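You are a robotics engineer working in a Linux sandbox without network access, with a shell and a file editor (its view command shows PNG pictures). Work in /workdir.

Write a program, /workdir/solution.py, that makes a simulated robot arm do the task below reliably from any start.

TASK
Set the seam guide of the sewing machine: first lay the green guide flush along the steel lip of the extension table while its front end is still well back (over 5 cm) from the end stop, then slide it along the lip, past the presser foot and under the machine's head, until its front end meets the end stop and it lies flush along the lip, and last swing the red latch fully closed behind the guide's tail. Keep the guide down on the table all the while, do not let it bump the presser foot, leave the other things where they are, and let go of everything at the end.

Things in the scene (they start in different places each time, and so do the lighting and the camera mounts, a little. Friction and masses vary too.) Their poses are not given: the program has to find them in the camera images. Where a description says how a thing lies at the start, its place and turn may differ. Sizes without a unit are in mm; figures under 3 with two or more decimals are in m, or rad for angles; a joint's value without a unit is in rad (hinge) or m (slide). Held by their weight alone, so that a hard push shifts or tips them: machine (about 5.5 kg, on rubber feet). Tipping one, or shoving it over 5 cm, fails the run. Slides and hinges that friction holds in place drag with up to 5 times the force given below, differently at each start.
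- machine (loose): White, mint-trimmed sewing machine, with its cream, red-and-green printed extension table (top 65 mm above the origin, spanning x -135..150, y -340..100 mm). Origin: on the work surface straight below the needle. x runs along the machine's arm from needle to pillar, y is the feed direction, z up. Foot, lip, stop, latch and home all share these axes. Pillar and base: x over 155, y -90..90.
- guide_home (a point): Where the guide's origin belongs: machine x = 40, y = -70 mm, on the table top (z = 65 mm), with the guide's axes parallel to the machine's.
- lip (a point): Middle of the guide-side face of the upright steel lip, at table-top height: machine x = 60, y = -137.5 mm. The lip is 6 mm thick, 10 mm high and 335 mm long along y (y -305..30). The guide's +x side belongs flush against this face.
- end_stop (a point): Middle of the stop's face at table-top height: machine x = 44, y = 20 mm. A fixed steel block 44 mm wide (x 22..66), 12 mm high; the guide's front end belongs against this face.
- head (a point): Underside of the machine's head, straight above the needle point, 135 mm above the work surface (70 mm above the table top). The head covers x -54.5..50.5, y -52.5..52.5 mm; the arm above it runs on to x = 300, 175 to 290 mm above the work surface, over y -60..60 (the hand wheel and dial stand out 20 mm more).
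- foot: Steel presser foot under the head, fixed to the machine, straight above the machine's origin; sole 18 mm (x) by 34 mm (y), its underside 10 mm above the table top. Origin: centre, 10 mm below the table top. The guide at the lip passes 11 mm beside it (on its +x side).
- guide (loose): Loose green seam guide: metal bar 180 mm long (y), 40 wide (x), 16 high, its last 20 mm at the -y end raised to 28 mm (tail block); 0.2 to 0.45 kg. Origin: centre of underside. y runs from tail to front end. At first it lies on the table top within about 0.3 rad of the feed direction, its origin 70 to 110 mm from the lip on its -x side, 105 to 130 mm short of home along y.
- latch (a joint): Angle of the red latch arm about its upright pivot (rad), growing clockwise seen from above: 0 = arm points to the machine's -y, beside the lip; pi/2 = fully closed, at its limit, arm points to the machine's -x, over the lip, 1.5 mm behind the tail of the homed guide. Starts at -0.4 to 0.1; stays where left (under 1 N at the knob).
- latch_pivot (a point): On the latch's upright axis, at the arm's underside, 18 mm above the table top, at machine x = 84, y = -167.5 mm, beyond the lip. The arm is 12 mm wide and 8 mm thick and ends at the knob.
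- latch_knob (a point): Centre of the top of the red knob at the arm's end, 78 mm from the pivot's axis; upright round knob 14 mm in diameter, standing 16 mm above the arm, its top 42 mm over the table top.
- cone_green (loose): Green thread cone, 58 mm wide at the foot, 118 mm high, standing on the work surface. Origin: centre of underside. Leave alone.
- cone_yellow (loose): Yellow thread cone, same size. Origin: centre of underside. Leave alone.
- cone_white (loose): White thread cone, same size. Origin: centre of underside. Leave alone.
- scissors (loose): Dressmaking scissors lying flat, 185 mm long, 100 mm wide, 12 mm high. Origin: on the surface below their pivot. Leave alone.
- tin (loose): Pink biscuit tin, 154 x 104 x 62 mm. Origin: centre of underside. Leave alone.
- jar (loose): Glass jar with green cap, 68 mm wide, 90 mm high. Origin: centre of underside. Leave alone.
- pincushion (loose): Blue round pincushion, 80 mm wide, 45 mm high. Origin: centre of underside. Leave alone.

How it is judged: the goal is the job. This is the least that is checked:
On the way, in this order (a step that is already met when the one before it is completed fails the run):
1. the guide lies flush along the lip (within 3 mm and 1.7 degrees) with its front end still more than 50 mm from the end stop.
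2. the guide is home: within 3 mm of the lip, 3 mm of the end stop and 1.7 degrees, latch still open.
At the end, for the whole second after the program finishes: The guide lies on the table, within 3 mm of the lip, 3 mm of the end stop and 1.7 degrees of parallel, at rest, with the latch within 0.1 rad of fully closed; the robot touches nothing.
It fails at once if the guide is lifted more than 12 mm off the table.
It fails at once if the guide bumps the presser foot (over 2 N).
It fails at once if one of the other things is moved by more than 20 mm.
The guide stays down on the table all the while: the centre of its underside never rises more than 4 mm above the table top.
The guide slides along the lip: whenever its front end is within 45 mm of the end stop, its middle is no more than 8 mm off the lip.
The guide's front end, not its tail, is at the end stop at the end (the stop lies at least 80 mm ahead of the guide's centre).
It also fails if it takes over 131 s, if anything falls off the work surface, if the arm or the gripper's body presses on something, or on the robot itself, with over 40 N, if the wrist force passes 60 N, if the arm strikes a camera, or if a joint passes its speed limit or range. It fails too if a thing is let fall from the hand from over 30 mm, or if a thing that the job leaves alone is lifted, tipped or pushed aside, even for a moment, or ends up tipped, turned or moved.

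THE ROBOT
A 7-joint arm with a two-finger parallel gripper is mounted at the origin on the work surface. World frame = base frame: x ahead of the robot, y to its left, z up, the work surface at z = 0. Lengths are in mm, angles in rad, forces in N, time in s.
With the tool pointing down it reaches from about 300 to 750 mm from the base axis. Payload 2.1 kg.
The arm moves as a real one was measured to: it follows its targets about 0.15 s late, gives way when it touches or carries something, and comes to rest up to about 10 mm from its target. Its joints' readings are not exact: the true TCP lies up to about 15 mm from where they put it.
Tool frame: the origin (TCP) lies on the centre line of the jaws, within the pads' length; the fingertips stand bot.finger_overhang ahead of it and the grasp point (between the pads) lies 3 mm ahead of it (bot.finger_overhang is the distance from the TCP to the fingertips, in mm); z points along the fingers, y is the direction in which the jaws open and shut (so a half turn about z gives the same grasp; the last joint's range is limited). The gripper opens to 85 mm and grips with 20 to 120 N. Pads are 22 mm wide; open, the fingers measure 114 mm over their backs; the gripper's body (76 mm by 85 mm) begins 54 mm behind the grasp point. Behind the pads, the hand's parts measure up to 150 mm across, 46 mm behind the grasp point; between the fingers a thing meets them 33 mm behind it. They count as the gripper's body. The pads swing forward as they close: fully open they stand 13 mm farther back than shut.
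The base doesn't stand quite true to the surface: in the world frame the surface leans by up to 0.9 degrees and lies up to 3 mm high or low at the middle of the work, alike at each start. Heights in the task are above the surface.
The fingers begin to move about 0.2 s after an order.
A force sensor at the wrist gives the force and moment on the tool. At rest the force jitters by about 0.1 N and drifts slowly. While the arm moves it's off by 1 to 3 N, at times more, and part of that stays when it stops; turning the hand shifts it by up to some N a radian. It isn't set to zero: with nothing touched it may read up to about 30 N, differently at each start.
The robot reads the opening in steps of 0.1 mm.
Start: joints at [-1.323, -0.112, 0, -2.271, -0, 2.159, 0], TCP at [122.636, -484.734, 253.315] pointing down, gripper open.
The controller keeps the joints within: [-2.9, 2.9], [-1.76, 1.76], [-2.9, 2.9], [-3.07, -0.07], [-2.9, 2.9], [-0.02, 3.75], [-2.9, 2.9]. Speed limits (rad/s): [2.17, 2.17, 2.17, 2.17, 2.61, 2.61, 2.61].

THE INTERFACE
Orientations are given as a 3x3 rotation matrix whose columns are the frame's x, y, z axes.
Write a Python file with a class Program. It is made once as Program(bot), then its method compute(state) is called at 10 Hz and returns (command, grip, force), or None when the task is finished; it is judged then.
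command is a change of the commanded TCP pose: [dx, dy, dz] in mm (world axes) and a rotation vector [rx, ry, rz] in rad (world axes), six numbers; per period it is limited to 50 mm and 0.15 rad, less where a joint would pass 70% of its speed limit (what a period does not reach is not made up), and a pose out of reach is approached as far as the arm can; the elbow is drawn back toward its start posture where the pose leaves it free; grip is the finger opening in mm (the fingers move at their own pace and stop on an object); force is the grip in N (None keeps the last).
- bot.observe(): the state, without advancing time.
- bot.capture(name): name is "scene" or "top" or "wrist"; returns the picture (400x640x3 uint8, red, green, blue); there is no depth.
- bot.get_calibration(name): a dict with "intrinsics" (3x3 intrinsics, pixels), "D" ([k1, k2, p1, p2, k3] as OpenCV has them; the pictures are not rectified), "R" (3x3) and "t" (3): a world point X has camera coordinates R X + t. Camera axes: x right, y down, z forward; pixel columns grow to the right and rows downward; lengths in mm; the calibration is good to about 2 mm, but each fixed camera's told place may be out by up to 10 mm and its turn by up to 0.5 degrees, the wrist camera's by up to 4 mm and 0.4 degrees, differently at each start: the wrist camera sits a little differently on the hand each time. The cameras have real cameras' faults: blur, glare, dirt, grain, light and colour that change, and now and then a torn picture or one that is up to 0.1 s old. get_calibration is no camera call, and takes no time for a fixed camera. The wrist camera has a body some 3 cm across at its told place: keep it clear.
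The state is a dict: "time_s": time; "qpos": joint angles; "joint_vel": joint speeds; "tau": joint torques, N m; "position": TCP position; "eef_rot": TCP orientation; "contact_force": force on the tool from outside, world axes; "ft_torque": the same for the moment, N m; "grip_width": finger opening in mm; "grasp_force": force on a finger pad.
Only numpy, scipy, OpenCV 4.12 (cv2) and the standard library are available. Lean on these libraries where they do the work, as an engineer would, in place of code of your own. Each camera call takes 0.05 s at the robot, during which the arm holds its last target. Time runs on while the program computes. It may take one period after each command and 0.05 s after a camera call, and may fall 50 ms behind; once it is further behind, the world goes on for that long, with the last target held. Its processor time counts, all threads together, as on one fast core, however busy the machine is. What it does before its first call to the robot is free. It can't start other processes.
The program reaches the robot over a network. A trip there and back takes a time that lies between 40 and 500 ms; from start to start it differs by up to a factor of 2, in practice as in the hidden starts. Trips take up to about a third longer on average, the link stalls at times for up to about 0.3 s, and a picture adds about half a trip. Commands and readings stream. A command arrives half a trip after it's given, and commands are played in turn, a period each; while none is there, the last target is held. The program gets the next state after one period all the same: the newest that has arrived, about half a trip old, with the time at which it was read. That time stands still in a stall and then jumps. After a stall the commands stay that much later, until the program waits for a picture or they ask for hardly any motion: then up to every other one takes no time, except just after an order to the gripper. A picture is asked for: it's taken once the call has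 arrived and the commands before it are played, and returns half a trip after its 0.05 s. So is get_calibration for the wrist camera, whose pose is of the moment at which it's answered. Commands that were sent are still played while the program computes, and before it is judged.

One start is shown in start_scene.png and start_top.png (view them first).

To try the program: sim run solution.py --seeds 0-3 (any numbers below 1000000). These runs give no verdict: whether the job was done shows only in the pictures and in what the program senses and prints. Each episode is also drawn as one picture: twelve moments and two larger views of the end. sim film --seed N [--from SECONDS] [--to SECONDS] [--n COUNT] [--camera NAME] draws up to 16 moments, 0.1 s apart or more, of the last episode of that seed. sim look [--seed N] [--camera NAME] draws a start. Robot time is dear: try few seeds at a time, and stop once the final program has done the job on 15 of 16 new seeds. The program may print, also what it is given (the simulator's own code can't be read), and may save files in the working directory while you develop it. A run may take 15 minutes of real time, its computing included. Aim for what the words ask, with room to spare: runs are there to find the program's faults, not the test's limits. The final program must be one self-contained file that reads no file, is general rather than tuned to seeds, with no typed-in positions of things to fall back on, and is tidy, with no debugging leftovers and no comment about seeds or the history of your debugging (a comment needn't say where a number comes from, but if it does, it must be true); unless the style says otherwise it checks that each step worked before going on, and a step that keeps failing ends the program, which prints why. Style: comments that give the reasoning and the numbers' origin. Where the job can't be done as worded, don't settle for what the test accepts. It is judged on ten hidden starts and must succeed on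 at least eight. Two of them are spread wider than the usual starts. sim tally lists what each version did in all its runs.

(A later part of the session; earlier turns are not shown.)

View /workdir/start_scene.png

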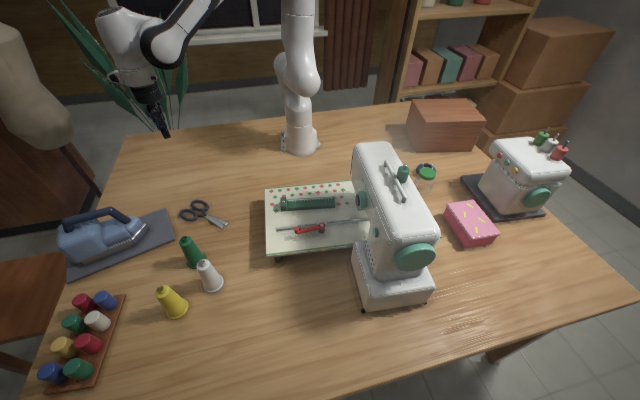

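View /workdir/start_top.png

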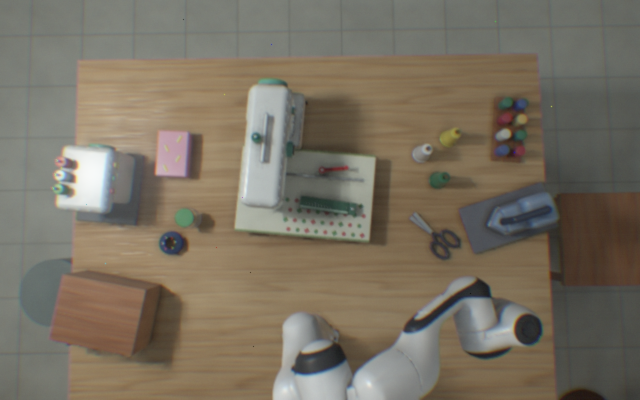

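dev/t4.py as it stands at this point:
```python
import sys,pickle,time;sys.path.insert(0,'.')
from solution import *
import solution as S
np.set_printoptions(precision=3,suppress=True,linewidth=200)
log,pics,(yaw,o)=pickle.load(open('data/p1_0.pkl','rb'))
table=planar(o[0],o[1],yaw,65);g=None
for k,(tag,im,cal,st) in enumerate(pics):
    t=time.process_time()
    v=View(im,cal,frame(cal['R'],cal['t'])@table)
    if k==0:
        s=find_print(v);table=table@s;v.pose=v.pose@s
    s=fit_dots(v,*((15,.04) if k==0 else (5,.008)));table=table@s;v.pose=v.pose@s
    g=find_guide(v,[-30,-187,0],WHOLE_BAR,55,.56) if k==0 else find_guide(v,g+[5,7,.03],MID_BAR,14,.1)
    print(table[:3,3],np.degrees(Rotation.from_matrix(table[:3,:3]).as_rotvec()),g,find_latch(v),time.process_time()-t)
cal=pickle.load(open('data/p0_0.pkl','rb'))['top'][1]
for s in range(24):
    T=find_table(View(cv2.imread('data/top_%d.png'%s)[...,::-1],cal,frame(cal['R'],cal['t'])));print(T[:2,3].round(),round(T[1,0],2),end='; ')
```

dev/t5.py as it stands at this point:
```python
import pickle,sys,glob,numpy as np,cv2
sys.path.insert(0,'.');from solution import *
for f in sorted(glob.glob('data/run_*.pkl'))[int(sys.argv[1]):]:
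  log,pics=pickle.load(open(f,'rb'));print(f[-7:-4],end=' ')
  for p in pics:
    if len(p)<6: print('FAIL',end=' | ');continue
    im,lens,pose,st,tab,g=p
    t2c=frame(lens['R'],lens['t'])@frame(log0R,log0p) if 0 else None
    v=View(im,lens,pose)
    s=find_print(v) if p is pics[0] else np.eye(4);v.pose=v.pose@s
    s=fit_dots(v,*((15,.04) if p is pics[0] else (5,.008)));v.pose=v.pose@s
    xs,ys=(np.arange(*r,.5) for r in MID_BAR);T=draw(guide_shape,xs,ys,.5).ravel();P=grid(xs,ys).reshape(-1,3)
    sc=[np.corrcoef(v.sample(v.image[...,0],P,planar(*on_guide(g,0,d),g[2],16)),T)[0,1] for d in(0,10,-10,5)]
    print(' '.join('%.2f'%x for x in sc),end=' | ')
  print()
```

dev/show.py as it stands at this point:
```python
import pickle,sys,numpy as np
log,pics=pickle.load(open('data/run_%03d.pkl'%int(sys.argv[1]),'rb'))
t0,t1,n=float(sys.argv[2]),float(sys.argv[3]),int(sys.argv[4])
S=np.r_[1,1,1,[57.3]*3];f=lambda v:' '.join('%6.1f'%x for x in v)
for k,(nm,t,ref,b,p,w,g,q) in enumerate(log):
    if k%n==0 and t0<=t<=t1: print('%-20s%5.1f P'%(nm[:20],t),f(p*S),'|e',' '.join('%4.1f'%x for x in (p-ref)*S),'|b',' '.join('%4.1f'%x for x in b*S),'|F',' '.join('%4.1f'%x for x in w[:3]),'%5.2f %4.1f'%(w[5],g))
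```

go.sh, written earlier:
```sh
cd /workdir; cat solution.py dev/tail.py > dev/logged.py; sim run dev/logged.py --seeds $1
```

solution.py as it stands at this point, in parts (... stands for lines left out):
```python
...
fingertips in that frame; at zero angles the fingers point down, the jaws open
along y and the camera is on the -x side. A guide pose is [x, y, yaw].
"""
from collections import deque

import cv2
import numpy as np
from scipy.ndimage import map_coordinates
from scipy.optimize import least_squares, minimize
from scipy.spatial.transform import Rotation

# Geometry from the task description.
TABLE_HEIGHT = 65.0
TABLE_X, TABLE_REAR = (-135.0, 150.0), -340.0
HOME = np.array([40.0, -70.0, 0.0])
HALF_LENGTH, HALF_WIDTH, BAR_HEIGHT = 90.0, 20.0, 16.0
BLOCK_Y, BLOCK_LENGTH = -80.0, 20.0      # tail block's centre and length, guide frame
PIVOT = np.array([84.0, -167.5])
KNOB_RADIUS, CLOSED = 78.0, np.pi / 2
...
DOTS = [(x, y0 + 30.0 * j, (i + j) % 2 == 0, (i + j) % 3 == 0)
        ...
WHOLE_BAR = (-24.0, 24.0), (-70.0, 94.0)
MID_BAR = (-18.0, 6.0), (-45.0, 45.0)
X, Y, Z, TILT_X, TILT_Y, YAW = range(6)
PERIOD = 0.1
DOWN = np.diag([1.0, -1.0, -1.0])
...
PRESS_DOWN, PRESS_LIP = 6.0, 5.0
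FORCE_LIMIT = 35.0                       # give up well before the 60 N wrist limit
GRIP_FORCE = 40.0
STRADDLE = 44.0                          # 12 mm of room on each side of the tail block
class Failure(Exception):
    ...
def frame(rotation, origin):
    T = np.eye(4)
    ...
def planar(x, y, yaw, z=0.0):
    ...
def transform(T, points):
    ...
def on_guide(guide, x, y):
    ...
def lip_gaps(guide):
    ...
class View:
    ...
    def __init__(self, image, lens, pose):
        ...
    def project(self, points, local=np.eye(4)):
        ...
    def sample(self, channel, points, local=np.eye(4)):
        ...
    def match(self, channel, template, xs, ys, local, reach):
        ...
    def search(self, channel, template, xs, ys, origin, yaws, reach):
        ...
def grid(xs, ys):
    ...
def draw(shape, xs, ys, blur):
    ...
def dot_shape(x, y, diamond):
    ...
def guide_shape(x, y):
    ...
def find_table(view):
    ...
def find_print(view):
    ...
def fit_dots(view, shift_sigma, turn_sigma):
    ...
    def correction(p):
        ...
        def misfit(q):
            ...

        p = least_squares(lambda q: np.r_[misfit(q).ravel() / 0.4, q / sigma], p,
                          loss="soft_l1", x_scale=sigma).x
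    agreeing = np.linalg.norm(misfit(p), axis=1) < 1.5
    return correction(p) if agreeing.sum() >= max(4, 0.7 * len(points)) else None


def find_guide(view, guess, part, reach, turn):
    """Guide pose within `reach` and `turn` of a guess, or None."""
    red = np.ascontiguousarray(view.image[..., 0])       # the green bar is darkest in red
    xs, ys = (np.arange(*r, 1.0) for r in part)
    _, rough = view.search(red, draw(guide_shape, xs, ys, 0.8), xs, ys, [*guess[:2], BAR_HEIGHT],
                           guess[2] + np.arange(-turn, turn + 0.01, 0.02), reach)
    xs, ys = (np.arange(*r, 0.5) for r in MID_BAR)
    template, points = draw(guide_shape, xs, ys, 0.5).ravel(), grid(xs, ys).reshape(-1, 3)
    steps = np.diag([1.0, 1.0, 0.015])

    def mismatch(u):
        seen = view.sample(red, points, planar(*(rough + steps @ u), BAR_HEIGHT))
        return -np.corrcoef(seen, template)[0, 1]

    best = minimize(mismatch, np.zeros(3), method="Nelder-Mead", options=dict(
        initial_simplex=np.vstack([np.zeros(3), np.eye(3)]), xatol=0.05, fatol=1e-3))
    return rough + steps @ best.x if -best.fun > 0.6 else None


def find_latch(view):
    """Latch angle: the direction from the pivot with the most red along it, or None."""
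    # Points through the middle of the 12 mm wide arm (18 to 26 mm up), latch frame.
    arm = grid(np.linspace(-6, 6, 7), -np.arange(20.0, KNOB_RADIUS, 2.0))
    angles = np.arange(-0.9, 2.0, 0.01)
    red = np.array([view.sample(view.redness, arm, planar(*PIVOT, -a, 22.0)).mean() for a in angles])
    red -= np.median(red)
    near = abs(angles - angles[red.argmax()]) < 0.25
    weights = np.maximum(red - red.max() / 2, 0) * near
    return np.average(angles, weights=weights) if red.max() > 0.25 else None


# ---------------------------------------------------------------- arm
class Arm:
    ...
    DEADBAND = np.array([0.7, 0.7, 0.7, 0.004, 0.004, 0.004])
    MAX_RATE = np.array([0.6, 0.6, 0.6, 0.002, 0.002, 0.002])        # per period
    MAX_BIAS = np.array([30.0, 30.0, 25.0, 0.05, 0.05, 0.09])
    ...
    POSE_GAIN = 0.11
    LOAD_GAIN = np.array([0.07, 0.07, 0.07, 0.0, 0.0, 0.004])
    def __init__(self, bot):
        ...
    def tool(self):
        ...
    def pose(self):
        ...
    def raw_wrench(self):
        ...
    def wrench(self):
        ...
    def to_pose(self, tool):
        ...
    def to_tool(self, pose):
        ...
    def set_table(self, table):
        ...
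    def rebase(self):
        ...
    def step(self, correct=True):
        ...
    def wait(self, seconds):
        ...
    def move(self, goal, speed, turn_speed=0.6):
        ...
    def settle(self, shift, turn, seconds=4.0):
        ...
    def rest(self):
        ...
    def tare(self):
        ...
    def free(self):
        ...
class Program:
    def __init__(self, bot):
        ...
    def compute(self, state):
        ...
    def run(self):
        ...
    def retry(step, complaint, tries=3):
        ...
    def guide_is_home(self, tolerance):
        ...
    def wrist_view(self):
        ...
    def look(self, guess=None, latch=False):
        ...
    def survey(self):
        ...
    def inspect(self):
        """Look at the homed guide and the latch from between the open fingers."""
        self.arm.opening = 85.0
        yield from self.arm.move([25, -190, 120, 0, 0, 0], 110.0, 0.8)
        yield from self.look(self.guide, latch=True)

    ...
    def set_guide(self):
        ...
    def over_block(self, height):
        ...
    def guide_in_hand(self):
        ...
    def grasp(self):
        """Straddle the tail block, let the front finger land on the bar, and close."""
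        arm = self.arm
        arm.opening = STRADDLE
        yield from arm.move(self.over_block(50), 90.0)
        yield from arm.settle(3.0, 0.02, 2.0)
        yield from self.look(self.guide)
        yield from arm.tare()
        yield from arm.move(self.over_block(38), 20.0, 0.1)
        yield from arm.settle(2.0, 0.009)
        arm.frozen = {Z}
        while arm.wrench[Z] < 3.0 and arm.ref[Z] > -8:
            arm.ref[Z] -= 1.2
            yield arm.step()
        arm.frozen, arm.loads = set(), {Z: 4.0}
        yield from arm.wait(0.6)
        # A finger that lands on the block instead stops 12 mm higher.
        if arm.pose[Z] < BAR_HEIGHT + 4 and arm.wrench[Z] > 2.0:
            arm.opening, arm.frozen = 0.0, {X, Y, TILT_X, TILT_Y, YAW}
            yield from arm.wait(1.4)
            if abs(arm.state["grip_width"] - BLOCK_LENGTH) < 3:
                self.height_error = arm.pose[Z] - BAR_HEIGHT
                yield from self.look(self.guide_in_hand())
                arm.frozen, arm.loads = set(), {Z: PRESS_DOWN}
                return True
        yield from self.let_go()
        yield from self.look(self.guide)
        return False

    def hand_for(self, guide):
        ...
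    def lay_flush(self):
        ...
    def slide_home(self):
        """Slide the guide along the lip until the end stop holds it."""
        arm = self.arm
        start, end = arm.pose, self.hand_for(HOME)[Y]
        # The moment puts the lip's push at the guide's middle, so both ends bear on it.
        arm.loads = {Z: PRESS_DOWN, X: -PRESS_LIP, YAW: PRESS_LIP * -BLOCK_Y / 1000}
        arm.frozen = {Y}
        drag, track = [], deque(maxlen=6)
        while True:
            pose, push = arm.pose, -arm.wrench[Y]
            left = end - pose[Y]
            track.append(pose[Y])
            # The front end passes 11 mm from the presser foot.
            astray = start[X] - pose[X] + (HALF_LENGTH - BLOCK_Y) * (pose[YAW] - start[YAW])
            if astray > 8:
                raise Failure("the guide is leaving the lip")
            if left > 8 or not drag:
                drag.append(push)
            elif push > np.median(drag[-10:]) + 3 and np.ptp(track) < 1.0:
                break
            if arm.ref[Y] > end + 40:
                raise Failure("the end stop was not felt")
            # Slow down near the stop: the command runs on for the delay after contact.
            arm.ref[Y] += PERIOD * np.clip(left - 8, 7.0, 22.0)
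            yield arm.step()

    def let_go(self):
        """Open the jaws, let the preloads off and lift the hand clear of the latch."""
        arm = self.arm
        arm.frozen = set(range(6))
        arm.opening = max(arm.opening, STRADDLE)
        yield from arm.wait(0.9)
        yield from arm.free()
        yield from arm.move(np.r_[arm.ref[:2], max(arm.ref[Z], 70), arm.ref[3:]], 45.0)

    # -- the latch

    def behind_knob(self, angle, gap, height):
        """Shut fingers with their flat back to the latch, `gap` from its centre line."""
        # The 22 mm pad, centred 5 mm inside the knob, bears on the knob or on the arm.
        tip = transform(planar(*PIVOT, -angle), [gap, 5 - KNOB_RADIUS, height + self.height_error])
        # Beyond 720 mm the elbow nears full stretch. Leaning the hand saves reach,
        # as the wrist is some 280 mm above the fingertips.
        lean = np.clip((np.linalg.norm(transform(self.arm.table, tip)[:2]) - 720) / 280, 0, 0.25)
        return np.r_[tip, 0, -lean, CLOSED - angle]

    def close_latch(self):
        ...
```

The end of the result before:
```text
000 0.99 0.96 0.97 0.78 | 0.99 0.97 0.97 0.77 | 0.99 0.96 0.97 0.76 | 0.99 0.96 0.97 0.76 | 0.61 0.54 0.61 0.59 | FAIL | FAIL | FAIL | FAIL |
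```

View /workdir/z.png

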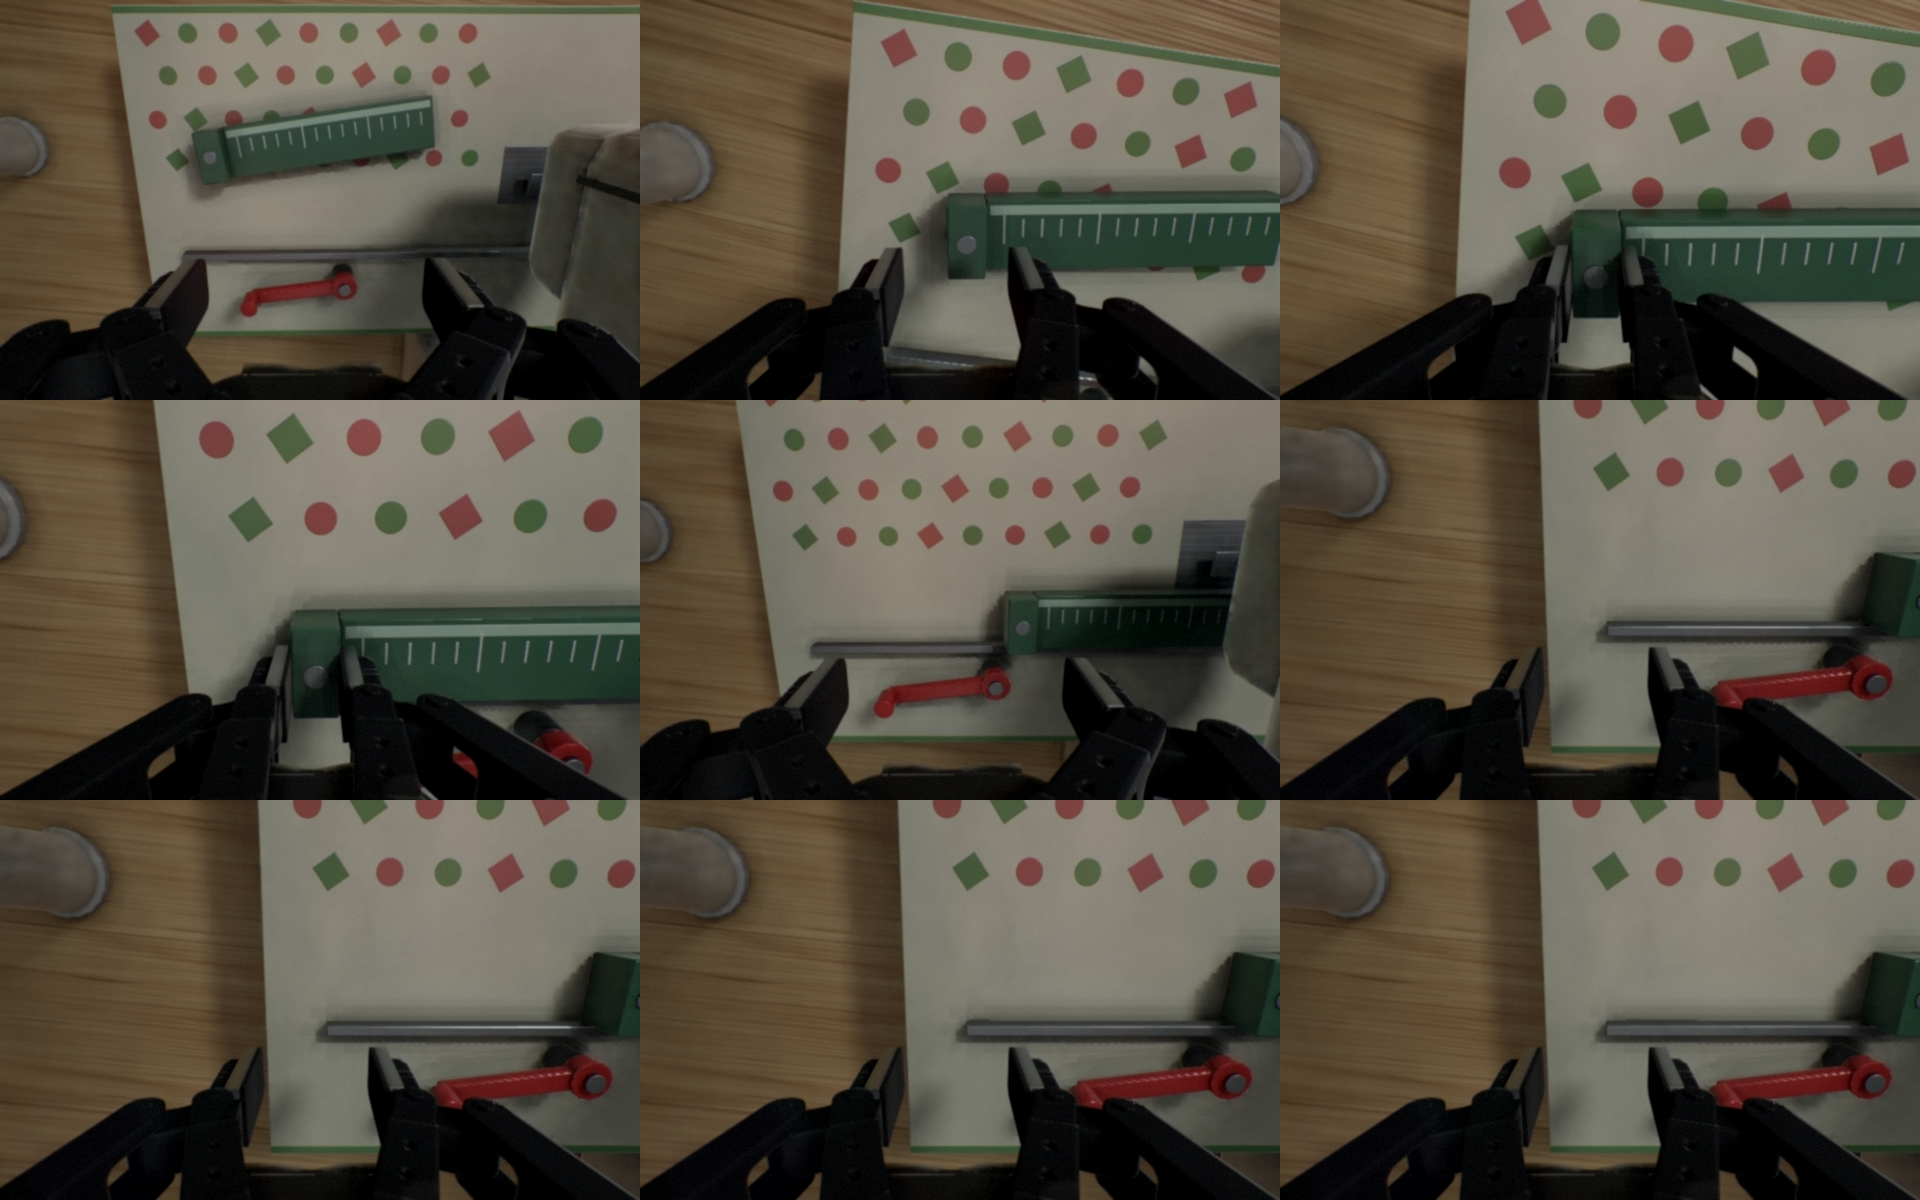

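```bash
cd /workdir; python3 - <<'E'
s=open('solution.py').read()
a=s.index('def find_guide');b=s.index('def find_latch')
s=s[:a]+'''def find_guide(view, guess, part, reach, turn):
    """Guide pose within `reach` and `turn` of a guess, or None."""
    # The green bar is darkest in red; the logarithm keeps its contrast in the head's shadow.
    pale = np.log(view.image[..., 0] + 8)
    xs, ys = (np.arange(*r, 1.0) for r in part)
    _, rough = view.search(pale, draw(guide_shape, xs, ys, 0.8), xs, ys, [*guess[:2], BAR_HEIGHT],
                           guess[2] + np.arange(-turn, turn + 0.01, 0.02), reach)
    xs, ys = (np.arange(*r, 0.5) for r in MID_BAR)
    template, points = draw(guide_shape, xs, ys, 0.5), grid(xs, ys)

    def likeness(guide, ticks_only=False):
        pair = [view.sample(pale, points, planar(*guide, BAR_HEIGHT)), template]
        if ticks_only:                   # take out the mean over one tick's pitch
            pair = [a - uniform_filter1d(a, 20, axis=1) for a in pair]
        return np.corrcoef(pair[0].ravel(), pair[1].ravel())[0, 1]

    steps = np.array([1.0, 1.0, 0.015])
    fine = rough + steps * minimize(
        lambda u: -likeness(rough + steps * u), np.zeros(3), method="Nelder-Mead",
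        options=dict(initial_simplex=np.vstack([np.zeros(3), np.eye(3)]), xatol=0.05, fatol=1e-3)).x
    # The stripe fits as well one tick further on; only the long ticks tell which is right.
    choices = [np.r_[on_guide(fine, 0, y), fine[2]] for y in (-10, 0, 10)]
    best = max(choices, key=lambda guide: likeness(guide, True))
    return best if likeness(best, True) > 0.5 else None


'''+s[b:]
s=s.replace("import map_coordinates","import map_coordinates, uniform_filter1d")
s=s.replace('''            arm.ref[Y] += PERIOD * np.clip(left - 8, 7.0, 22.0)
            yield arm.step()
''','''            arm.ref[Y] += PERIOD * np.clip(left - 8, 7.0, 22.0)
            yield arm.step()
        # Ease off, or the hand springs towards the head when the jaws open.
        arm.ref[Y] -= 6.0
        yield from self.look(self.guide_in_hand())
''')
open('solution.py','w').write(s)
s=open('dev/t5.py').read()
a=s.index('    xs,ys=');b=s.index('  print()')
s=s[:a]+'''    xs,ys=(np.arange(*r,.5) for r in MID_BAR);T=draw(guide_shape,xs,ys,.5);P=grid(xs,ys);hp=lambda a:(a-uniform_filter1d(a,20,axis=1)).ravel()
    sc=[np.corrcoef(hp(v.sample(np.log(v.image[...,0]+8),P,planar(*on_guide(g,0,d),g[2],16))),hp(T))[0,1] for d in(0,10,-10)]
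    print('%.2f/%.2f'%(sc[0],max(sc[1:])),end=' ')
'''+s[b:]
open('dev/t5.py','w').write(s)
E
python3 dev/t4.py | head -6; python3 dev/t5.py 0; bash dev/go.sh 1; python3 dev/show.py 1 30 200 5
```

```text
[590.837  83.854  61.571] [-2.408  0.189  4.731] [ -37.986 -189.294    0.146] -0.12629405865721124 0.798449449
[590.546  85.943  62.237] [-2.214  0.216  4.794] [ -37.942 -189.12     0.147] -0.13015653982575512 0.26696977199999994
[590.479  86.739  62.209] [-2.213  0.216  4.794] [ -38.01  -189.404    0.146] None 0.26060675899999985
[589.945  87.76   63.066] [-2.203  0.15   4.881] [ -38.08  -189.5      0.145] None 0.22909637799999993
[589.765  88.609  63.219] [-2.036  0.219  4.939] [ -37.937 -189.362    0.146] None 0.22088713900000023
[589.07   89.572  63.412] [-2.026  0.113  5.102] [ -38.021 -189.49     0.144] None 0.2086023899999998
000 0.96/0.89 0.98/0.91 0.99/0.91 0.98/0.90 0.03/0.05 FAIL | FAIL | FAIL | FAIL | 
seed 1: ran (59.88 s, 1.31 s of it while the program computed)
  peaks (forces smoothed over 0.04 s; joint_speed as a share of its limit): {'wrist_N': 16.18, 'joint_speed': 0.44}
  printed:
    6.7 look x1 guide [ -37.96  -189.211    0.146] gaps [65.1 91.3] latch -0.12 inhand [36.341 81.958 -0.149] herr 0.0 tab [591.   84.9  63.6] [-1.99  0.03  4.65]
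    11.4 look x1 guide [ -37.774 -189.269    0.146] gaps [64.9 91.1] latch -0.12 inhand [-1.333 -1.675 -0.009] herr 0.0 tab [590.8  87.4  61.6] [-2.06  0.06  4.92]
    19.0 look x1 guide [ -34.1   -194.502    0.155] gaps [60.4 88.3] latch -0.12 inhand [-0.72   3.499 -0.006] herr -0.6 tab [590.5  88.7  61.6] [-2.03  0.1   4.96]
    24.8 look x1 guide [  39.794 -195.658   -0.   ] gaps [0.2 0.2] latch -0.12 inhand [ 0.466  3.636 -0.014] herr -0.6 tab [590.3  88.9  60.7] [-2.27  0.02  4.94]
    33.7 look x1 guide [ 39.832 -69.754   0.   ] gaps [0.2 0.2] latch -0.12 inhand [ 0.342  3.542 -0.015] herr -0.6 tab [589.6  89.6  63.8] [-2.08 -0.04  4.95]
    38.5 look x1 guide [ 39.729 -69.991   0.002] gaps [0.1 0.5] latch -0.12 inhand [-15.494 -38.456  -0.012] herr -0.6 tab [590.7  85.9  63.5] [-2.09 -0.16  4.73]
    58.3 look x1 guide [ 39.629 -69.927   0.001] gaps [0.3 0.4] latch 1.58 inhand [-14.815 -39.224   0.008] herr -0.6 tab [590.7  85.9  63.5] [-2.09 -0.16  4.73]
    Done: guide at [ 39.629 -69.927   0.001], latch at 1.58 rad
    /workdir/data/run_001.pkl
seed 1 drawn, picture: /workdir/pics/film_4_1.png
1 run
slide_home           30.4 P   38.5 -160.8   18.2    0.1    0.0   -0.8 |e -0.7 -7.7  2.7  0.2  0.1 -0.0 |b  4.9  3.6 -0.5 -0.0 -1.6 -1.4 |F -4.2 -2.5  7.0  0.43 18.8
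slide_home           30.9 P   38.5 -155.2   18.3    0.1    0.0   -0.8 |e -0.7 -5.6  2.8  0.2  0.1 -0.0 |b  4.9  3.6 -0.3 -0.0 -1.6 -1.3 |F -4.7 -2.8  6.4  0.41 18.8
slide_home           31.4 P   38.5 -151.7   18.4    0.1    0.1   -0.8 |e -0.7 -5.6  2.9  0.2  0.1 -0.0 |b  4.9  3.6 -0.0 -0.0 -1.6 -1.3 |F -5.1 -3.1  7.0  0.41 18.8
slide_home           31.9 P   38.5 -148.0   18.5    0.1    0.1   -0.8 |e -0.7 -5.4  3.0  0.2  0.1 -0.0 |b  4.8  3.6  0.2 -0.0 -1.6 -1.3 |F -5.2 -2.4  6.3  0.41 18.8
slide_home           32.4 P   38.4 -145.6   18.6    0.1    0.0   -0.8 |e -0.7 -6.5  3.1  0.2  0.1 -0.0 |b  4.8  3.6  0.3 -0.0 -1.6 -1.3 |F -5.1 -4.5  6.4  0.41 18.8
slide_home/look/rest 32.9 P   38.5 -145.5   18.6    0.1   -0.0   -0.8 |e -0.7 -1.7  3.1  0.2  0.1 -0.0 |b  4.8  3.6  0.3 -0.0 -1.6 -1.3 |F -5.1 -6.9  6.4  0.44 18.8
let_go/wait          34.0 P   39.0 -146.2   15.9   -0.2    0.0   -0.8 |e  0.0  0.0  0.0  0.0 -0.0  0.0 |b  5.5  5.4 -2.7 -0.1 -1.7 -1.3 |F -4.9 -4.4  6.1  0.44 18.8
let_go/wait          34.5 P   40.2 -142.1   14.2   -0.2   -0.4   -1.2 |e  1.2  4.1 -1.7 -0.0 -0.4 -0.4 |b  5.5  5.4 -2.7 -0.1 -1.7 -1.3 |F -0.1  0.2  0.1  0.01 43.9
let_go/free/move     35.0 P   40.6 -141.5   14.2   -0.3   -0.5   -1.3 |e -0.4 -0.1  0.1  0.0  0.1  0.1 |b  0.0  0.0  0.0  0.0  0.0  0.0 |F -0.3 -0.2  0.3  0.00 44.0
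let_go/move          35.5 P   40.6 -141.5   14.2   -0.3   -0.5   -1.3 |e  0.0 -0.0 -12.6 -0.0 -0.0 -0.0 |b  0.0  0.0  0.0  0.0  0.0  0.0 |F -0.3  0.1  0.4  0.00 44.0
let_go/move          36.0 P   43.9 -142.2   19.6   -0.3   -1.0   -1.4 |e  3.3 -0.7 -37.8 -0.1 -0.6 -0.0 |b -0.5  0.0  0.0  0.0  0.1  0.0 |F -0.6 -0.1 -0.5  0.00 44.0
inspect/move         36.5 P   44.8 -143.8   51.4   -0.5   -1.4   -1.5 |e  5.1  0.4 -21.4 -0.2 -1.0 -0.2 |b -3.1  0.7  0.0  0.0  0.6  0.0 |F -0.3 -0.3 -0.5  0.00 44.0
inspect/move         37.0 P   41.2 -143.1   67.5   -0.4   -0.8   -1.4 |e 15.4 44.2 -49.8 -0.4 -0.8 -1.4 |b -4.2  0.7  0.0  0.0  0.9  0.0 |F -0.3  0.4 -0.1  0.01 44.5
inspect/look/rest    37.5 P   26.9 -188.4  113.3   -0.9   -0.1   -1.2 |e  1.9  1.6 -6.7 -0.9 -0.1 -1.2 |b -4.2  0.7  0.0  0.0  0.9  0.0 |F -0.3 -0.7  0.6  0.00 85.0
close_latch/move     38.0 P   23.5 -188.4  118.6   -0.8    0.4   -0.5 |e -0.6  0.3  0.3 -0.0  0.0 -0.6 |b -2.5  2.9  1.6  0.9  0.7  0.8 |F -0.1  0.1 -0.0  0.01 85.0
close_latch/move     39.1 P   23.5 -188.4  118.7   -0.8    0.4   -0.2 |e -18.5  8.7 10.5 -0.2  1.1 -17.5 |b -2.5  2.9  1.6  0.9  0.7  0.8 |F -0.2  0.3  0.2  0.01 84.5
close_latch/move     39.6 P   29.7 -193.2  112.8   -0.5    0.4   14.3 |e -44.4 19.0 22.7 -0.1  2.9 -34.0 |b -2.5  2.9  1.6  0.9  0.7  0.8 |F -0.4 -0.4  0.1 -0.01  8.0
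close_latch/move     40.1 P   58.1 -204.6   95.2    0.6   -0.9   42.2 |e -48.1 22.7 23.3  0.7  3.5 -37.0 |b -2.4  2.9  1.6  0.7  0.4  0.8 |F -0.6  0.9 -0.1  0.05  0.0
close_latch/move     40.6 P   86.0 -217.6   79.0    0.9   -2.7   69.7 |e -38.1 18.1 17.2  0.9  2.8 -26.8 |b -2.0  2.6  1.6  0.3 -0.0  0.8 |F -0.9 -0.4 -0.3  0.03  0.0
close_latch/settle   41.1 P  109.4 -228.4   65.9    0.7   -4.1   92.3 |e -15.3  7.6  4.5  0.7  1.3 -4.7 |b  0.2  1.2  1.6 -0.2 -0.4  0.8 |F -0.3  0.0  0.3  0.06  0.0
close_latch/settle   41.6 P  115.2 -230.3   64.8    0.6   -4.7   96.7 |e -9.5  5.7  3.4  0.6  0.7 -0.3 |b  3.2 -1.6  0.5 -0.5 -0.9  0.9 |F -1.1  0.2 -0.0  0.07  0.0
close_latch/settle   42.1 P  117.5 -234.3   63.8    0.1   -5.2   97.0 |e -7.2  1.7  2.4  0.1  0.3 -0.1 |b  6.2 -3.5 -1.2 -0.7 -1.2  0.9 |F -1.1  0.2  0.4  0.06  0.0
close_latch/settle   42.6 P  120.0 -238.1   61.9   -0.7   -5.4   97.2 |e -4.6 -2.1  0.5 -0.7  0.1  0.2 |b  9.1 -3.2 -1.8 -0.5 -1.2  0.9 |F -1.0  0.5  0.0  0.08  0.0
close_latch/tare     43.1 P  123.4 -238.6   61.1   -0.7   -5.6   97.2 |e -1.3 -2.6 -0.4 -0.7 -0.1  0.2 |b 10.5 -2.0 -1.8 -0.2 -1.2  0.9 |F -1.6  0.3  0.1  0.07  0.0
close_latch/move     43.6 P  126.5 -237.6   60.9   -0.4   -5.8   97.2 |e  1.8 -1.6  1.0 -0.4 -0.3  0.2 |b 10.1 -1.6 -1.8 -0.1 -1.1  0.9 |F  0.4 -0.1 -0.1 -0.00  0.0
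close_latch/move     44.1 P  126.9 -237.4   60.6   -0.3   -5.8   97.2 |e  2.2 -1.3 13.7 -0.3 -0.3  0.2 |b  8.9 -0.8 -1.8  0.1 -0.9  0.9 |F  0.6 -0.4  0.1 -0.01  0.0
close_latch/move     44.6 P  124.4 -236.1   50.3    0.0   -5.2   97.2 |e -0.3 -0.1 20.8  0.0  0.4  0.2 |b  8.4 -0.5 -1.8  0.1 -0.9  0.9 |F  0.7 -0.3  0.0 -0.02  0.0
close_latch/move     45.1 P  124.9 -235.8   33.0    0.2   -5.0   97.3 |e  0.3  0.2 14.2  0.2  0.5  0.2 |b  8.4 -0.5 -1.8  0.1 -1.2  0.9 |F  0.2 -0.0  0.1 -0.00  0.0
close_latch/settle   45.6 P  126.5 -236.1   19.8    0.2   -5.3   97.3 |e  1.8 -0.1  1.3  0.2  0.3  0.2 |b  7.8 -0.5 -1.8  0.1 -1.4  0.8 |F  0.2 -0.4 -0.3  0.00  0.0
close_latch/move     46.1 P  127.1 -236.3   17.8    0.2   -5.6   97.2 |e 10.4  0.7 -0.6  0.2 -1.5  0.2 |b  6.6 -0.5 -1.8  0.1 -1.4  0.7 |F -0.1 -0.0 -0.1  0.00  0.0
close_latch          46.6 P  125.4 -237.6   16.0    0.1   -5.4   97.1 |e 16.6  0.4 -2.4  0.1 -2.8  0.1 |b  5.5 -0.5 -1.0  0.1 -1.4  0.7 |F  0.1 -0.5 -0.3 -0.01  0.0
close_latch          47.1 P  121.0 -240.3   12.9   -0.1   -4.7   97.0 |e 24.9  1.0 -5.5 -0.1 -4.5 10.0 |b  3.0 -0.5  1.5  0.1 -1.0  0.7 |F  0.2 -0.1  0.1 -0.02  0.0
close_latch          47.6 P  111.6 -244.6   14.0   -0.2   -3.0   91.8 |e 28.5 -2.4 -4.4 -0.2 -3.0 14.8 |b  0.0 -0.1  4.2  0.1 -0.4  0.7 |F  2.0 -1.1 -1.4 -0.03 -0.0
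close_latch          48.1 P   97.2 -247.5   16.1   -0.3   -1.4   82.0 |e 27.1 -6.6 -2.3 -0.3 -1.4 15.1 |b -3.0  2.3  6.0  0.3  0.2  0.7 |F  2.2 -1.7 -1.2 -0.04 -0.0
close_latch          48.6 P   78.8 -245.3   19.3   -0.2   -0.2   72.1 |e 21.2 -7.9  0.9 -0.2 -0.2 15.1 |b -4.6  4.8  6.2  0.4  0.5  0.7 |F  1.3 -1.6 -1.0 -0.04 -0.0
close_latch          49.1 P   60.8 -239.8   20.5    0.0    1.0   62.2 |e 15.0 -8.1  2.1  0.0  1.0 15.3 |b -4.6  5.4  5.2  0.4  0.2  0.7 |F  2.0 -2.5 -0.7 -0.04 -0.0
close_latch          49.6 P   45.7 -233.3   20.7    0.1    1.6   51.9 |e 10.5 -9.2  2.3  0.1  1.6 15.0 |b -4.6  5.4  4.0  0.4 -0.4  0.7 |F  0.5 -2.5  0.2 -0.02 -0.0
close_latch          50.1 P   34.7 -225.6   20.4    0.2    1.0   41.9 |e  8.6 -10.9  2.0  0.2  1.0 15.0 |b -4.6  5.4  2.8  0.4 -0.9  0.7 |F  1.1 -2.4  1.0 -0.04 -0.0
close_latch          50.6 P   25.2 -216.2   19.4    0.2    0.4   31.9 |e  6.4 -12.2  1.0  0.2  0.4 15.0 |b -4.6  5.4  2.0  0.4 -1.3  0.7 |F  1.5 -1.8  1.5 -0.06 -0.0
close_latch          51.1 P   17.1 -205.7   18.7    0.2    0.0   22.0 |e  3.7 -13.6  0.3  0.2  0.0 15.2 |b -4.6  5.4  1.9  0.4 -1.3  0.7 |F  1.1 -2.0  1.1 -0.06 -0.0
close_latch/move     51.6 P   10.5 -193.8   18.3    0.2   -0.0   12.0 |e -0.6 -9.6 -0.1  0.2 -0.0 11.5 |b -4.6  5.4  1.9  0.4 -1.3  0.7 |F  0.8 -2.2  1.5 -0.06 -0.0
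close_latch          52.1 P    6.3 -182.4   18.3    0.3   -0.0    3.0 |e -4.7 -0.3 -0.1  0.3 -0.0  3.0 |b -2.8  5.4  1.9  0.3 -1.3  0.7 |F  0.6 -1.9  1.0 -0.06 -0.0
close_latch          52.6 P    6.1 -182.3   18.2    0.3   -0.0    1.5 |e -4.9 -3.7 -0.2  0.3 -0.0  1.5 |b -0.1  5.4  1.9  0.1 -1.3  0.1 |F -0.2 -2.5  1.1 -0.04 -0.0
close_latch          53.1 P    6.3 -180.7   18.1    0.3   -0.0    0.8 |e -4.7 -5.6 -0.3  0.3 -0.0  0.8 |b  2.5  5.4  1.9 -0.0 -1.3 -0.4 |F -2.6 -4.9  1.7  0.02 -0.0
close_latch          53.6 P    6.4 -180.6   18.2   -0.2    0.1    0.3 |e -4.6 -9.0 -0.2 -0.2  0.1  0.3 |b  5.1  5.4  1.9 -0.1 -1.3 -0.7 |F -4.4 -7.3  2.6  0.06 -0.0
close_latch/free/mov 54.1 P    6.4 -180.5   18.3   -0.6    0.2   -0.0 |e -5.0 -7.4 -1.0 -0.4  0.8  0.3 |b  0.0  0.0  0.0  0.0  0.0  0.0 |F -6.5 -9.5  3.5  0.07 -0.0
close_latch/move     54.6 P    6.3 -180.8   18.2   -0.7    0.2   -0.1 |e -0.1  1.0 -0.1 -0.3  0.1 -0.2 |b  0.0  0.0  0.0  0.2  0.0  0.0 |F -3.9 -6.6  2.9  0.03 -0.0
close_latch/move     55.1 P    6.0 -181.5   17.8   -0.3    0.1   -0.3 |e -0.4 11.1 -1.5  0.1  0.0 -0.4 |b  0.0  0.0  0.0  0.2  0.0  0.0 |F  1.2 -0.6  0.6 -0.06 -0.0
close_latch/move     55.6 P    3.9 -192.1   17.7   -0.2    0.1   -1.0 |e -2.5  0.5 -28.9  0.2 -0.0 -1.1 |b  0.8  0.0  0.1  0.2  0.0  0.5 |F  0.8 -0.3 -0.2 -0.06  0.0
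close_latch/move     56.1 P   12.5 -192.0   33.6   -0.3   -0.9   -0.7 |e  6.1  0.6 -40.2  0.1 -1.0 -0.9 |b -0.5 -0.4  0.1  0.2  0.3  1.0 |F  0.8 -0.5 -0.1 -0.06  0.0
close_latch/inspect/ 56.6 P   11.5 -191.8   66.9   -0.1   -0.8   -0.2 |e -11.5 -1.6 -48.4 -0.1 -0.8 -0.2 |b -1.6 -0.4  0.1  0.2  0.8  1.3 |F  0.7 -0.5 -0.1 -0.06  0.0
close_latch/inspect/ 57.1 P   21.0 -190.2   98.1   -0.0   -0.6    0.3 |e -4.0 -0.2 -21.9 -0.0 -0.6  0.3 |b -1.6 -0.4  0.1  0.2  0.9  1.3 |F  1.1 -0.6  0.3 -0.07 33.3
close_latch/inspect/ 57.6 P   25.5 -189.3  119.9    0.2   -0.0    0.5 |e  0.5  0.7 -0.1  0.2 -0.0  0.5 |b -1.6 -0.4  0.1  0.2  0.9  1.3 |F  0.8  0.1  0.3 -0.06 85.0
```

View /workdir/pics/film_4_1.png

```bash
cd /workdir; sim film --seed 1 --from 44 --to 55 --n 12 --camera wrist
```

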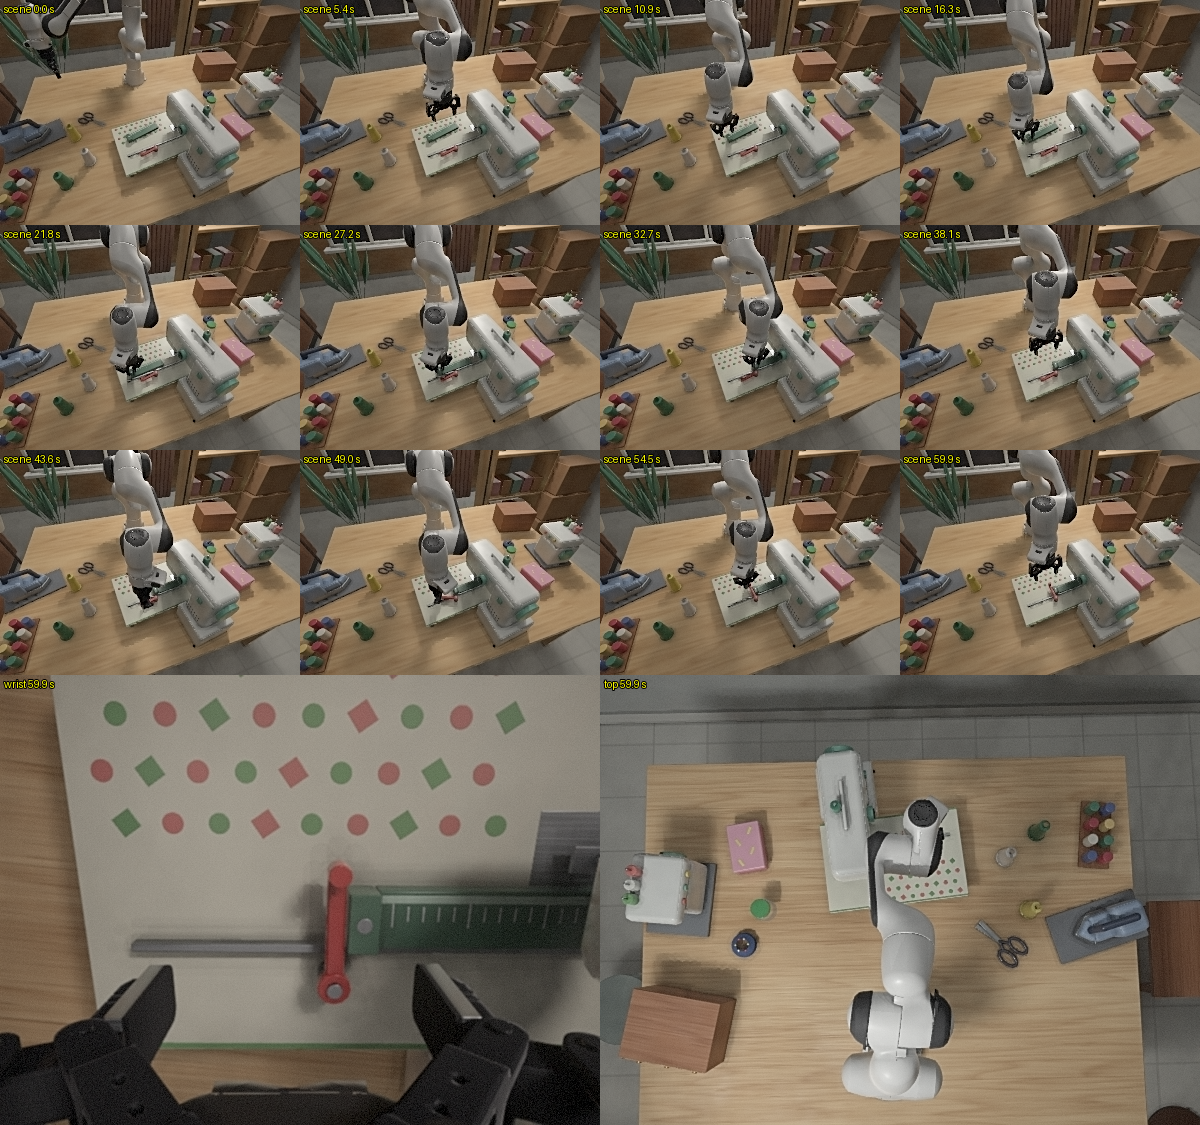

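```text
picture: /workdir/pics/part_0_1.png
```

```bash
cd /workdir; python3 - <<'E'
s=open('solution.py').read()
def rep(a,b):
    global s
    assert s.count(a)==1,a
    s=s.replace(a,b)
rep('''        self.arm.opening = 85.0
        yield from self.arm.move([25, -190, 120, 0, 0, 0], 110.0, 0.8)
''','''        yield from self.arm.move([25, -190, 120, 0, 0, 0], 80.0, 0.8)
        # Only here is there room for the open hand's 150 mm beside the machine's arm.
        self.arm.opening = 85.0
        yield from self.arm.wait(0.6)
''')
rep('''        arm.frozen = {Z}
        while arm.wrench[Z] < 3.0 and arm.ref[Z] > -8:
            arm.ref[Z] -= 1.2
            yield arm.step()
        arm.frozen, arm.loads = set(), {Z: 4.0}
        yield from arm.wait(0.6)
        # A finger that lands on the block instead stops 12 mm higher.
        if arm.pose[Z] < BAR_HEIGHT + 4 and arm.wrench[Z] > 2.0:
            arm.opening, arm.frozen = 0.0, {X, Y, TILT_X, TILT_Y, YAW}
''','''        arm.frozen = {Z}
        while arm.wrench[Z] < 3.0 and arm.ref[Z] > -10:
            arm.ref[Z] -= 1.0
            yield arm.step()
            if arm.wrench[Z] >= 3.0:     # a true touch lasts; the sensor's error in motion does not
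                yield from arm.wait(0.5)
        # A finger that lands on the block instead stops 12 mm higher.
        if arm.pose[Z] < BAR_HEIGHT + 7 and arm.wrench[Z] >= 3.0:
            arm.opening, arm.loads, arm.frozen = 0.0, {Z: 4.0}, {X, Y, TILT_X, TILT_Y, YAW}
''')
rep("max(arm.ref[Z], 70), arm.ref[3:]], 45.0)","max(arm.ref[Z], 52), arm.ref[3:]], 35.0)")
rep('lift the hand clear of the latch."""','lift the fingertips above the knob (42 mm)."""')
a=s.index('    def behind_knob');
s=s[:a]+'''    def behind_knob(self, angle, gap, height, lean=0.0):
        """Shut fingers with their flat back to the latch, `gap` from its centre line."""
        # The 22 mm pad, centred 5 mm inside the knob, bears on the knob or on the arm.
        tip = transform(planar(*PIVOT, -angle), [gap, 5 - KNOB_RADIUS, height + self.height_error])
        return np.r_[tip, 0, -lean, CLOSED - angle]

    def close_latch(self):
        arm = self.arm
        # The fingertips run 12 mm above the lip and 4 mm below the top of the latch's arm.
        # Knob and finger are 7 + 14 mm thick at most, so a gap of 32 leaves 11 mm.
        height, clear, touching = 22.0, 32.0, 16.0
        # Beyond 730 mm the elbow nears full stretch. Leaning the hand saves reach,
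        # as the wrist is some 300 mm above the fingertips.
        start = transform(arm.table, self.behind_knob(self.latch, clear, height)[:3])
        lean = np.clip((np.linalg.norm(start[:2]) - 730) / 300, 0, 0.25)
        arm.opening = 0.0
        yield from arm.move(self.behind_knob(self.latch, clear, 62, lean), 90.0, 0.8)
        yield from arm.settle(3.0, 0.03, 3.0)
        yield from arm.tare()
        yield from arm.move(self.behind_knob(self.latch, clear, height, lean), 25.0)
        yield from arm.settle(3.0, 0.04, 2.0)
        if arm.wrench[Z] < 6:            # otherwise the fingers have come down on the knob
            yield from arm.move(self.behind_knob(self.latch, touching, height, lean), 20.0)
            for angle in np.r_[np.arange(self.latch, CLOSED, 0.025), CLOSED]:
                arm.ref = self.behind_knob(angle, touching, height, lean)
                yield arm.step()
            # The latch drags with 5 N at most, so 8 N means that it is at its limit.
            arm.frozen = set(range(6))
            for _ in range(35):
                if -arm.wrench[Y] > 8:
                    break
                arm.ref[Y] += 0.7
                yield arm.step()
            yield from arm.free()
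            yield from arm.move(arm.ref - [0, 14, 0, 0, 0, 0], 25.0)
        yield from arm.move(np.r_[arm.ref[:2], 65, arm.ref[3:]], 40.0)
        yield from self.inspect()
        return self.latch > CLOSED - 0.06
'''
open('solution.py','w').write(s)
E
bash dev/go.sh 9,11,18,20; python3 dev/t5.py 1
```

```text
seed 9: ran (64.4 s, 1.13 s of it while the program computed)
  peaks (forces smoothed over 0.04 s; joint_speed as a share of its limit): {'wrist_N': 16.52, 'joint_speed': 0.45}
  printed:
    6.8 look x1 guide [ -21.696 -176.876    0.452] gaps [ 24.4 103. ] latch -0.40 inhand [36.962 45.173 -0.441] herr 0.0 tab [569.7 130.8  61.6] [-2.11  0.45  2.15]
    11.2 look x1 guide [ -21.473 -176.722    0.448] gaps [ 24.4 102.5] latch -0.40 inhand [ 0.599 -2.508 -0.002] herr 0.0 tab [568.8 132.9  60.8] [-2.19  0.55  2.52]
    19.7 look x1 guide [ -17.398 -176.505    0.448] gaps [20.4 98.4] latch -0.40 inhand [-0.567 -1.806 -0.003] herr -0.3 tab [568.3 134.   59.8] [-2.33  0.79  2.61]
    26.7 look x1 guide [  39.764 -177.211    0.004] gaps [-0.1  0.6] latch -0.40 inhand [-0.495 -0.858 -0.012] herr -0.3 tab [569.8 134.1  62.5] [-1.81  0.52  2.42]
    35.1 look x1 guide [ 40.286 -68.885   0.   ] gaps [-0.3 -0.3] latch -0.40 inhand [-0.879 -1.441 -0.01 ] herr -0.3 tab [568.7 134.8  63.1] [-2.03  0.53  2.45]
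    40.6 look x1 guide [ 39.885 -69.315  -0.   ] gaps [0.2 0.1] latch -0.39 inhand [-15.483 -40.113   0.004] herr -0.3 tab [569.5 131.6  62.6] [-2.09  0.32  2.25]
    62.9 look x1 guide [ 39.711 -69.511   0.001] gaps [0.2 0.4] latch 1.58 inhand [-15.877 -40.611   0.02 ] herr -0.3 tab [569.4 131.6  63.1] [-2.02  0.22  2.28]
    Done: guide at [ 39.711 -69.511   0.001], latch at 1.58 rad
    /workdir/data/run_005.pkl
seed 11: ran (59.08 s, 1.23 s of it while the program computed)
  peaks (forces smoothed over 0.04 s; joint_speed as a share of its limit): {'wrist_N': 15.36, 'joint_speed': 0.47}
  printed:
    5.2 look x1 guide [ -44.458 -176.889   -0.023] gaps [86.5 82.4] latch 0.06 inhand [32.111 45.581  0.024] herr 0.0 tab [559.5  90.5  62.4] [-1.5   0.23 -8.01]
    8.8 look x1 guide [ -44.355 -176.666   -0.022] gaps [86.3 82.4] latch 0.06 inhand [ 0.185 -1.611 -0.005] herr 0.0 tab [559.3  91.8  62.3] [-1.43  0.09 -7.79]
    16.6 look x1 guide [ -40.451 -178.105   -0.013] gaps [81.6 79.3] latch 0.06 inhand [ 1.108 -0.203 -0.008] herr 1.6 tab [558.6  93.   63.4] [-1.06  0.14 -7.64]
    23.4 look x1 guide [  39.603 -178.908    0.004] gaps [0.1 0.7] latch 0.06 inhand [ 1.254 -0.381 -0.008] herr 1.6 tab [559.5  93.1  61.5] [-1.54  0.16 -7.8 ]
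    31.8 look x1 guide [ 39.872 -69.834  -0.   ] gaps [0.2 0.1] latch 0.06 inhand [ 1.78  -0.279 -0.015] herr 1.6 tab [558.7  94.1  62.9] [-1.51 -0.04 -7.76]
    37.1 look x1 guide [ 39.586 -69.844   0.002] gaps [0.3 0.6] latch 0.07 inhand [-15.296 -39.263   0.001] herr 1.6 tab [559.8  91.1  62.7] [-1.55 -0.04 -8.03]
    57.5 look x1 guide [ 39.654 -69.882   0.   ] gaps [0.3 0.4] latch 1.57 inhand [-15.879 -40.767   0.018] herr 1.6 tab [559.8  91.4  62.2] [-1.67 -0.14 -8.01]
    Done: guide at [ 39.654 -69.882   0.   ], latch at 1.57 rad
    /workdir/data/run_002.pkl
seed 18: ran (59.51 s, 1.12 s of it while the program computed)
  peaks (forces smoothed over 0.04 s; joint_speed as a share of its limit): {'wrist_N': 13.89, 'joint_speed': 0.46}
  printed:
    5.5 look x1 guide [ -11.43  -185.842    0.247] gaps [30.  74.1] latch -0.17 inhand [12.11  66.234 -0.208] herr 0.0 tab [603.8 142.4  64.1] [-2.01 -0.33 -7.56]
    9.2 look x1 guide [ -11.515 -185.768    0.248] gaps [30.1 74.2] latch -0.17 inhand [ 1.434 -2.796 -0.013] herr 0.0 tab [603.8 145.7  62.6] [-2.02  0.05 -7.28]
    17.5 look x1 guide [  -7.787 -186.104    0.251] gaps [26.1 70.8] latch -0.17 inhand [ 0.755 -0.061 -0.006] herr -2.3 tab [602.6 147.4  61.2] [-2.27  0.58 -7.06]
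    23.1 look x1 guide [  40.028 -185.93    -0.002] gaps [ 0.1 -0.2] latch -0.17 inhand [ 1.02  -0.304 -0.012] herr -2.3 tab [603.  146.9  61.9] [-2.11  0.58 -7.15]
    31.9 look x1 guide [ 39.993 -69.27    0.001] gaps [-0.1  0.1] latch -0.17 inhand [ 1.304 -0.155 -0.017] herr -2.3 tab [602.4 147.5  64.2] [-2.01  0.04 -7.26]
    37.1 look x1 guide [ 39.846 -69.581   0.001] gaps [0.  0.3] latch -0.17 inhand [-13.773 -37.351  -0.003] herr -2.3 tab [603.7 143.9  63.5] [-2.17 -0.06 -7.48]
    58.0 look x1 guide [ 39.805 -69.679   0.   ] gaps [0.2 0.2] latch 1.57 inhand [-16.834 -40.016   0.018] herr -2.3 tab [603.7 144.   63.7] [-2.19 -0.17 -7.47]
    Done: guide at [ 39.805 -69.679   0.   ], latch at 1.57 rad
    /workdir/data/run_003.pkl
seed 20: ran (62.0 s, 1.17 s of it while the program computed)
  peaks (forces smoothed over 0.04 s; joint_speed as a share of its limit): {'wrist_N': 17.28, 'joint_speed': 0.46}
  printed:
    5.2 look x1 guide [ -33.996 -198.496    0.491] gaps [ 34.  118.8] latch -0.04 inhand [32.797 57.723 -0.485] herr 0.0 tab [500.9 157.1  63. ] [-2.01 -0.13 -1.07]
    8.7 look x1 guide [ -33.888 -198.373    0.491] gaps [ 33.8 118.6] latch -0.04 inhand [ 1.992 -2.578 -0.01 ] herr 0.0 tab [501.1 159.9  62.6] [-1.87 -0.25 -0.89]
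    17.4 look x1 guide [ -29.664 -200.687    0.502] gaps [ 28.9 115.4] latch -0.04 inhand [-0.414  0.461 -0.006] herr -1.5 tab [500.6 161.1  63.1] [-1.58 -0.11 -0.84]
    24.8 look x1 guide [  39.701 -201.049    0.001] gaps [0.2 0.4] latch -0.04 inhand [ 0.411  0.719 -0.015] herr -1.5 tab [500.6 160.7  62.5] [-1.69  0.01 -0.84]
    34.0 look x1 guide [ 39.95  -69.965  -0.001] gaps [ 0.2 -0.1] latch -0.04 inhand [ 0.587  0.685 -0.016] herr -1.5 tab [499.7 161.8  64. ] [-1.8  -0.3  -0.83]
    39.4 look x1 guide [ 39.679 -70.073   0.001] gaps [0.3 0.4] latch -0.05 inhand [-16.301 -38.251   0.001] herr -1.5 tab [501.4 158.2  63.7] [-1.88 -0.27 -1.09]
    60.5 look x1 guide [ 39.68  -69.96    0.001] gaps [0.2 0.4] latch 1.58 inhand [-16.43  -39.698   0.017] herr -1.5 tab [501.4 158.3  63.5] [-1.93 -0.27 -1.09]
    Done: guide at [ 39.68  -69.96    0.001], latch at 1.58 rad
    /workdir/data/run_004.pkl
seed 9 drawn, picture: /workdir/pics/film_8_9.png
seed 11 drawn, picture: /workdir/pics/film_8_11.png
seed 18 drawn, picture: /workdir/pics/film_8_18.png
seed 20 drawn, picture: /workdir/pics/film_8_20.png
4 run
001 0.96/0.89 0.98/0.91 0.99/0.91 0.99/0.91 0.93/0.86 0.91/0.84 0.90/0.82 
002 0.95/0.88 0.98/0.90 0.99/0.91 0.98/0.90 0.97/0.90 0.94/0.87 0.93/0.87 
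003 0.95/0.87 0.91/0.84 0.88/0.80 0.88/0.80 0.87/0.79 0.90/0.83 0.90/0.82 
004 0.95/0.88 0.98/0.91 0.99/0.90 0.99/0.90 0.98/0.89 0.93/0.87 0.93/0.87 
005 0.95/0.88 0.95/0.87 0.91/0.82 0.98/0.90 0.90/0.82 0.94/0.87 0.94/0.88
```

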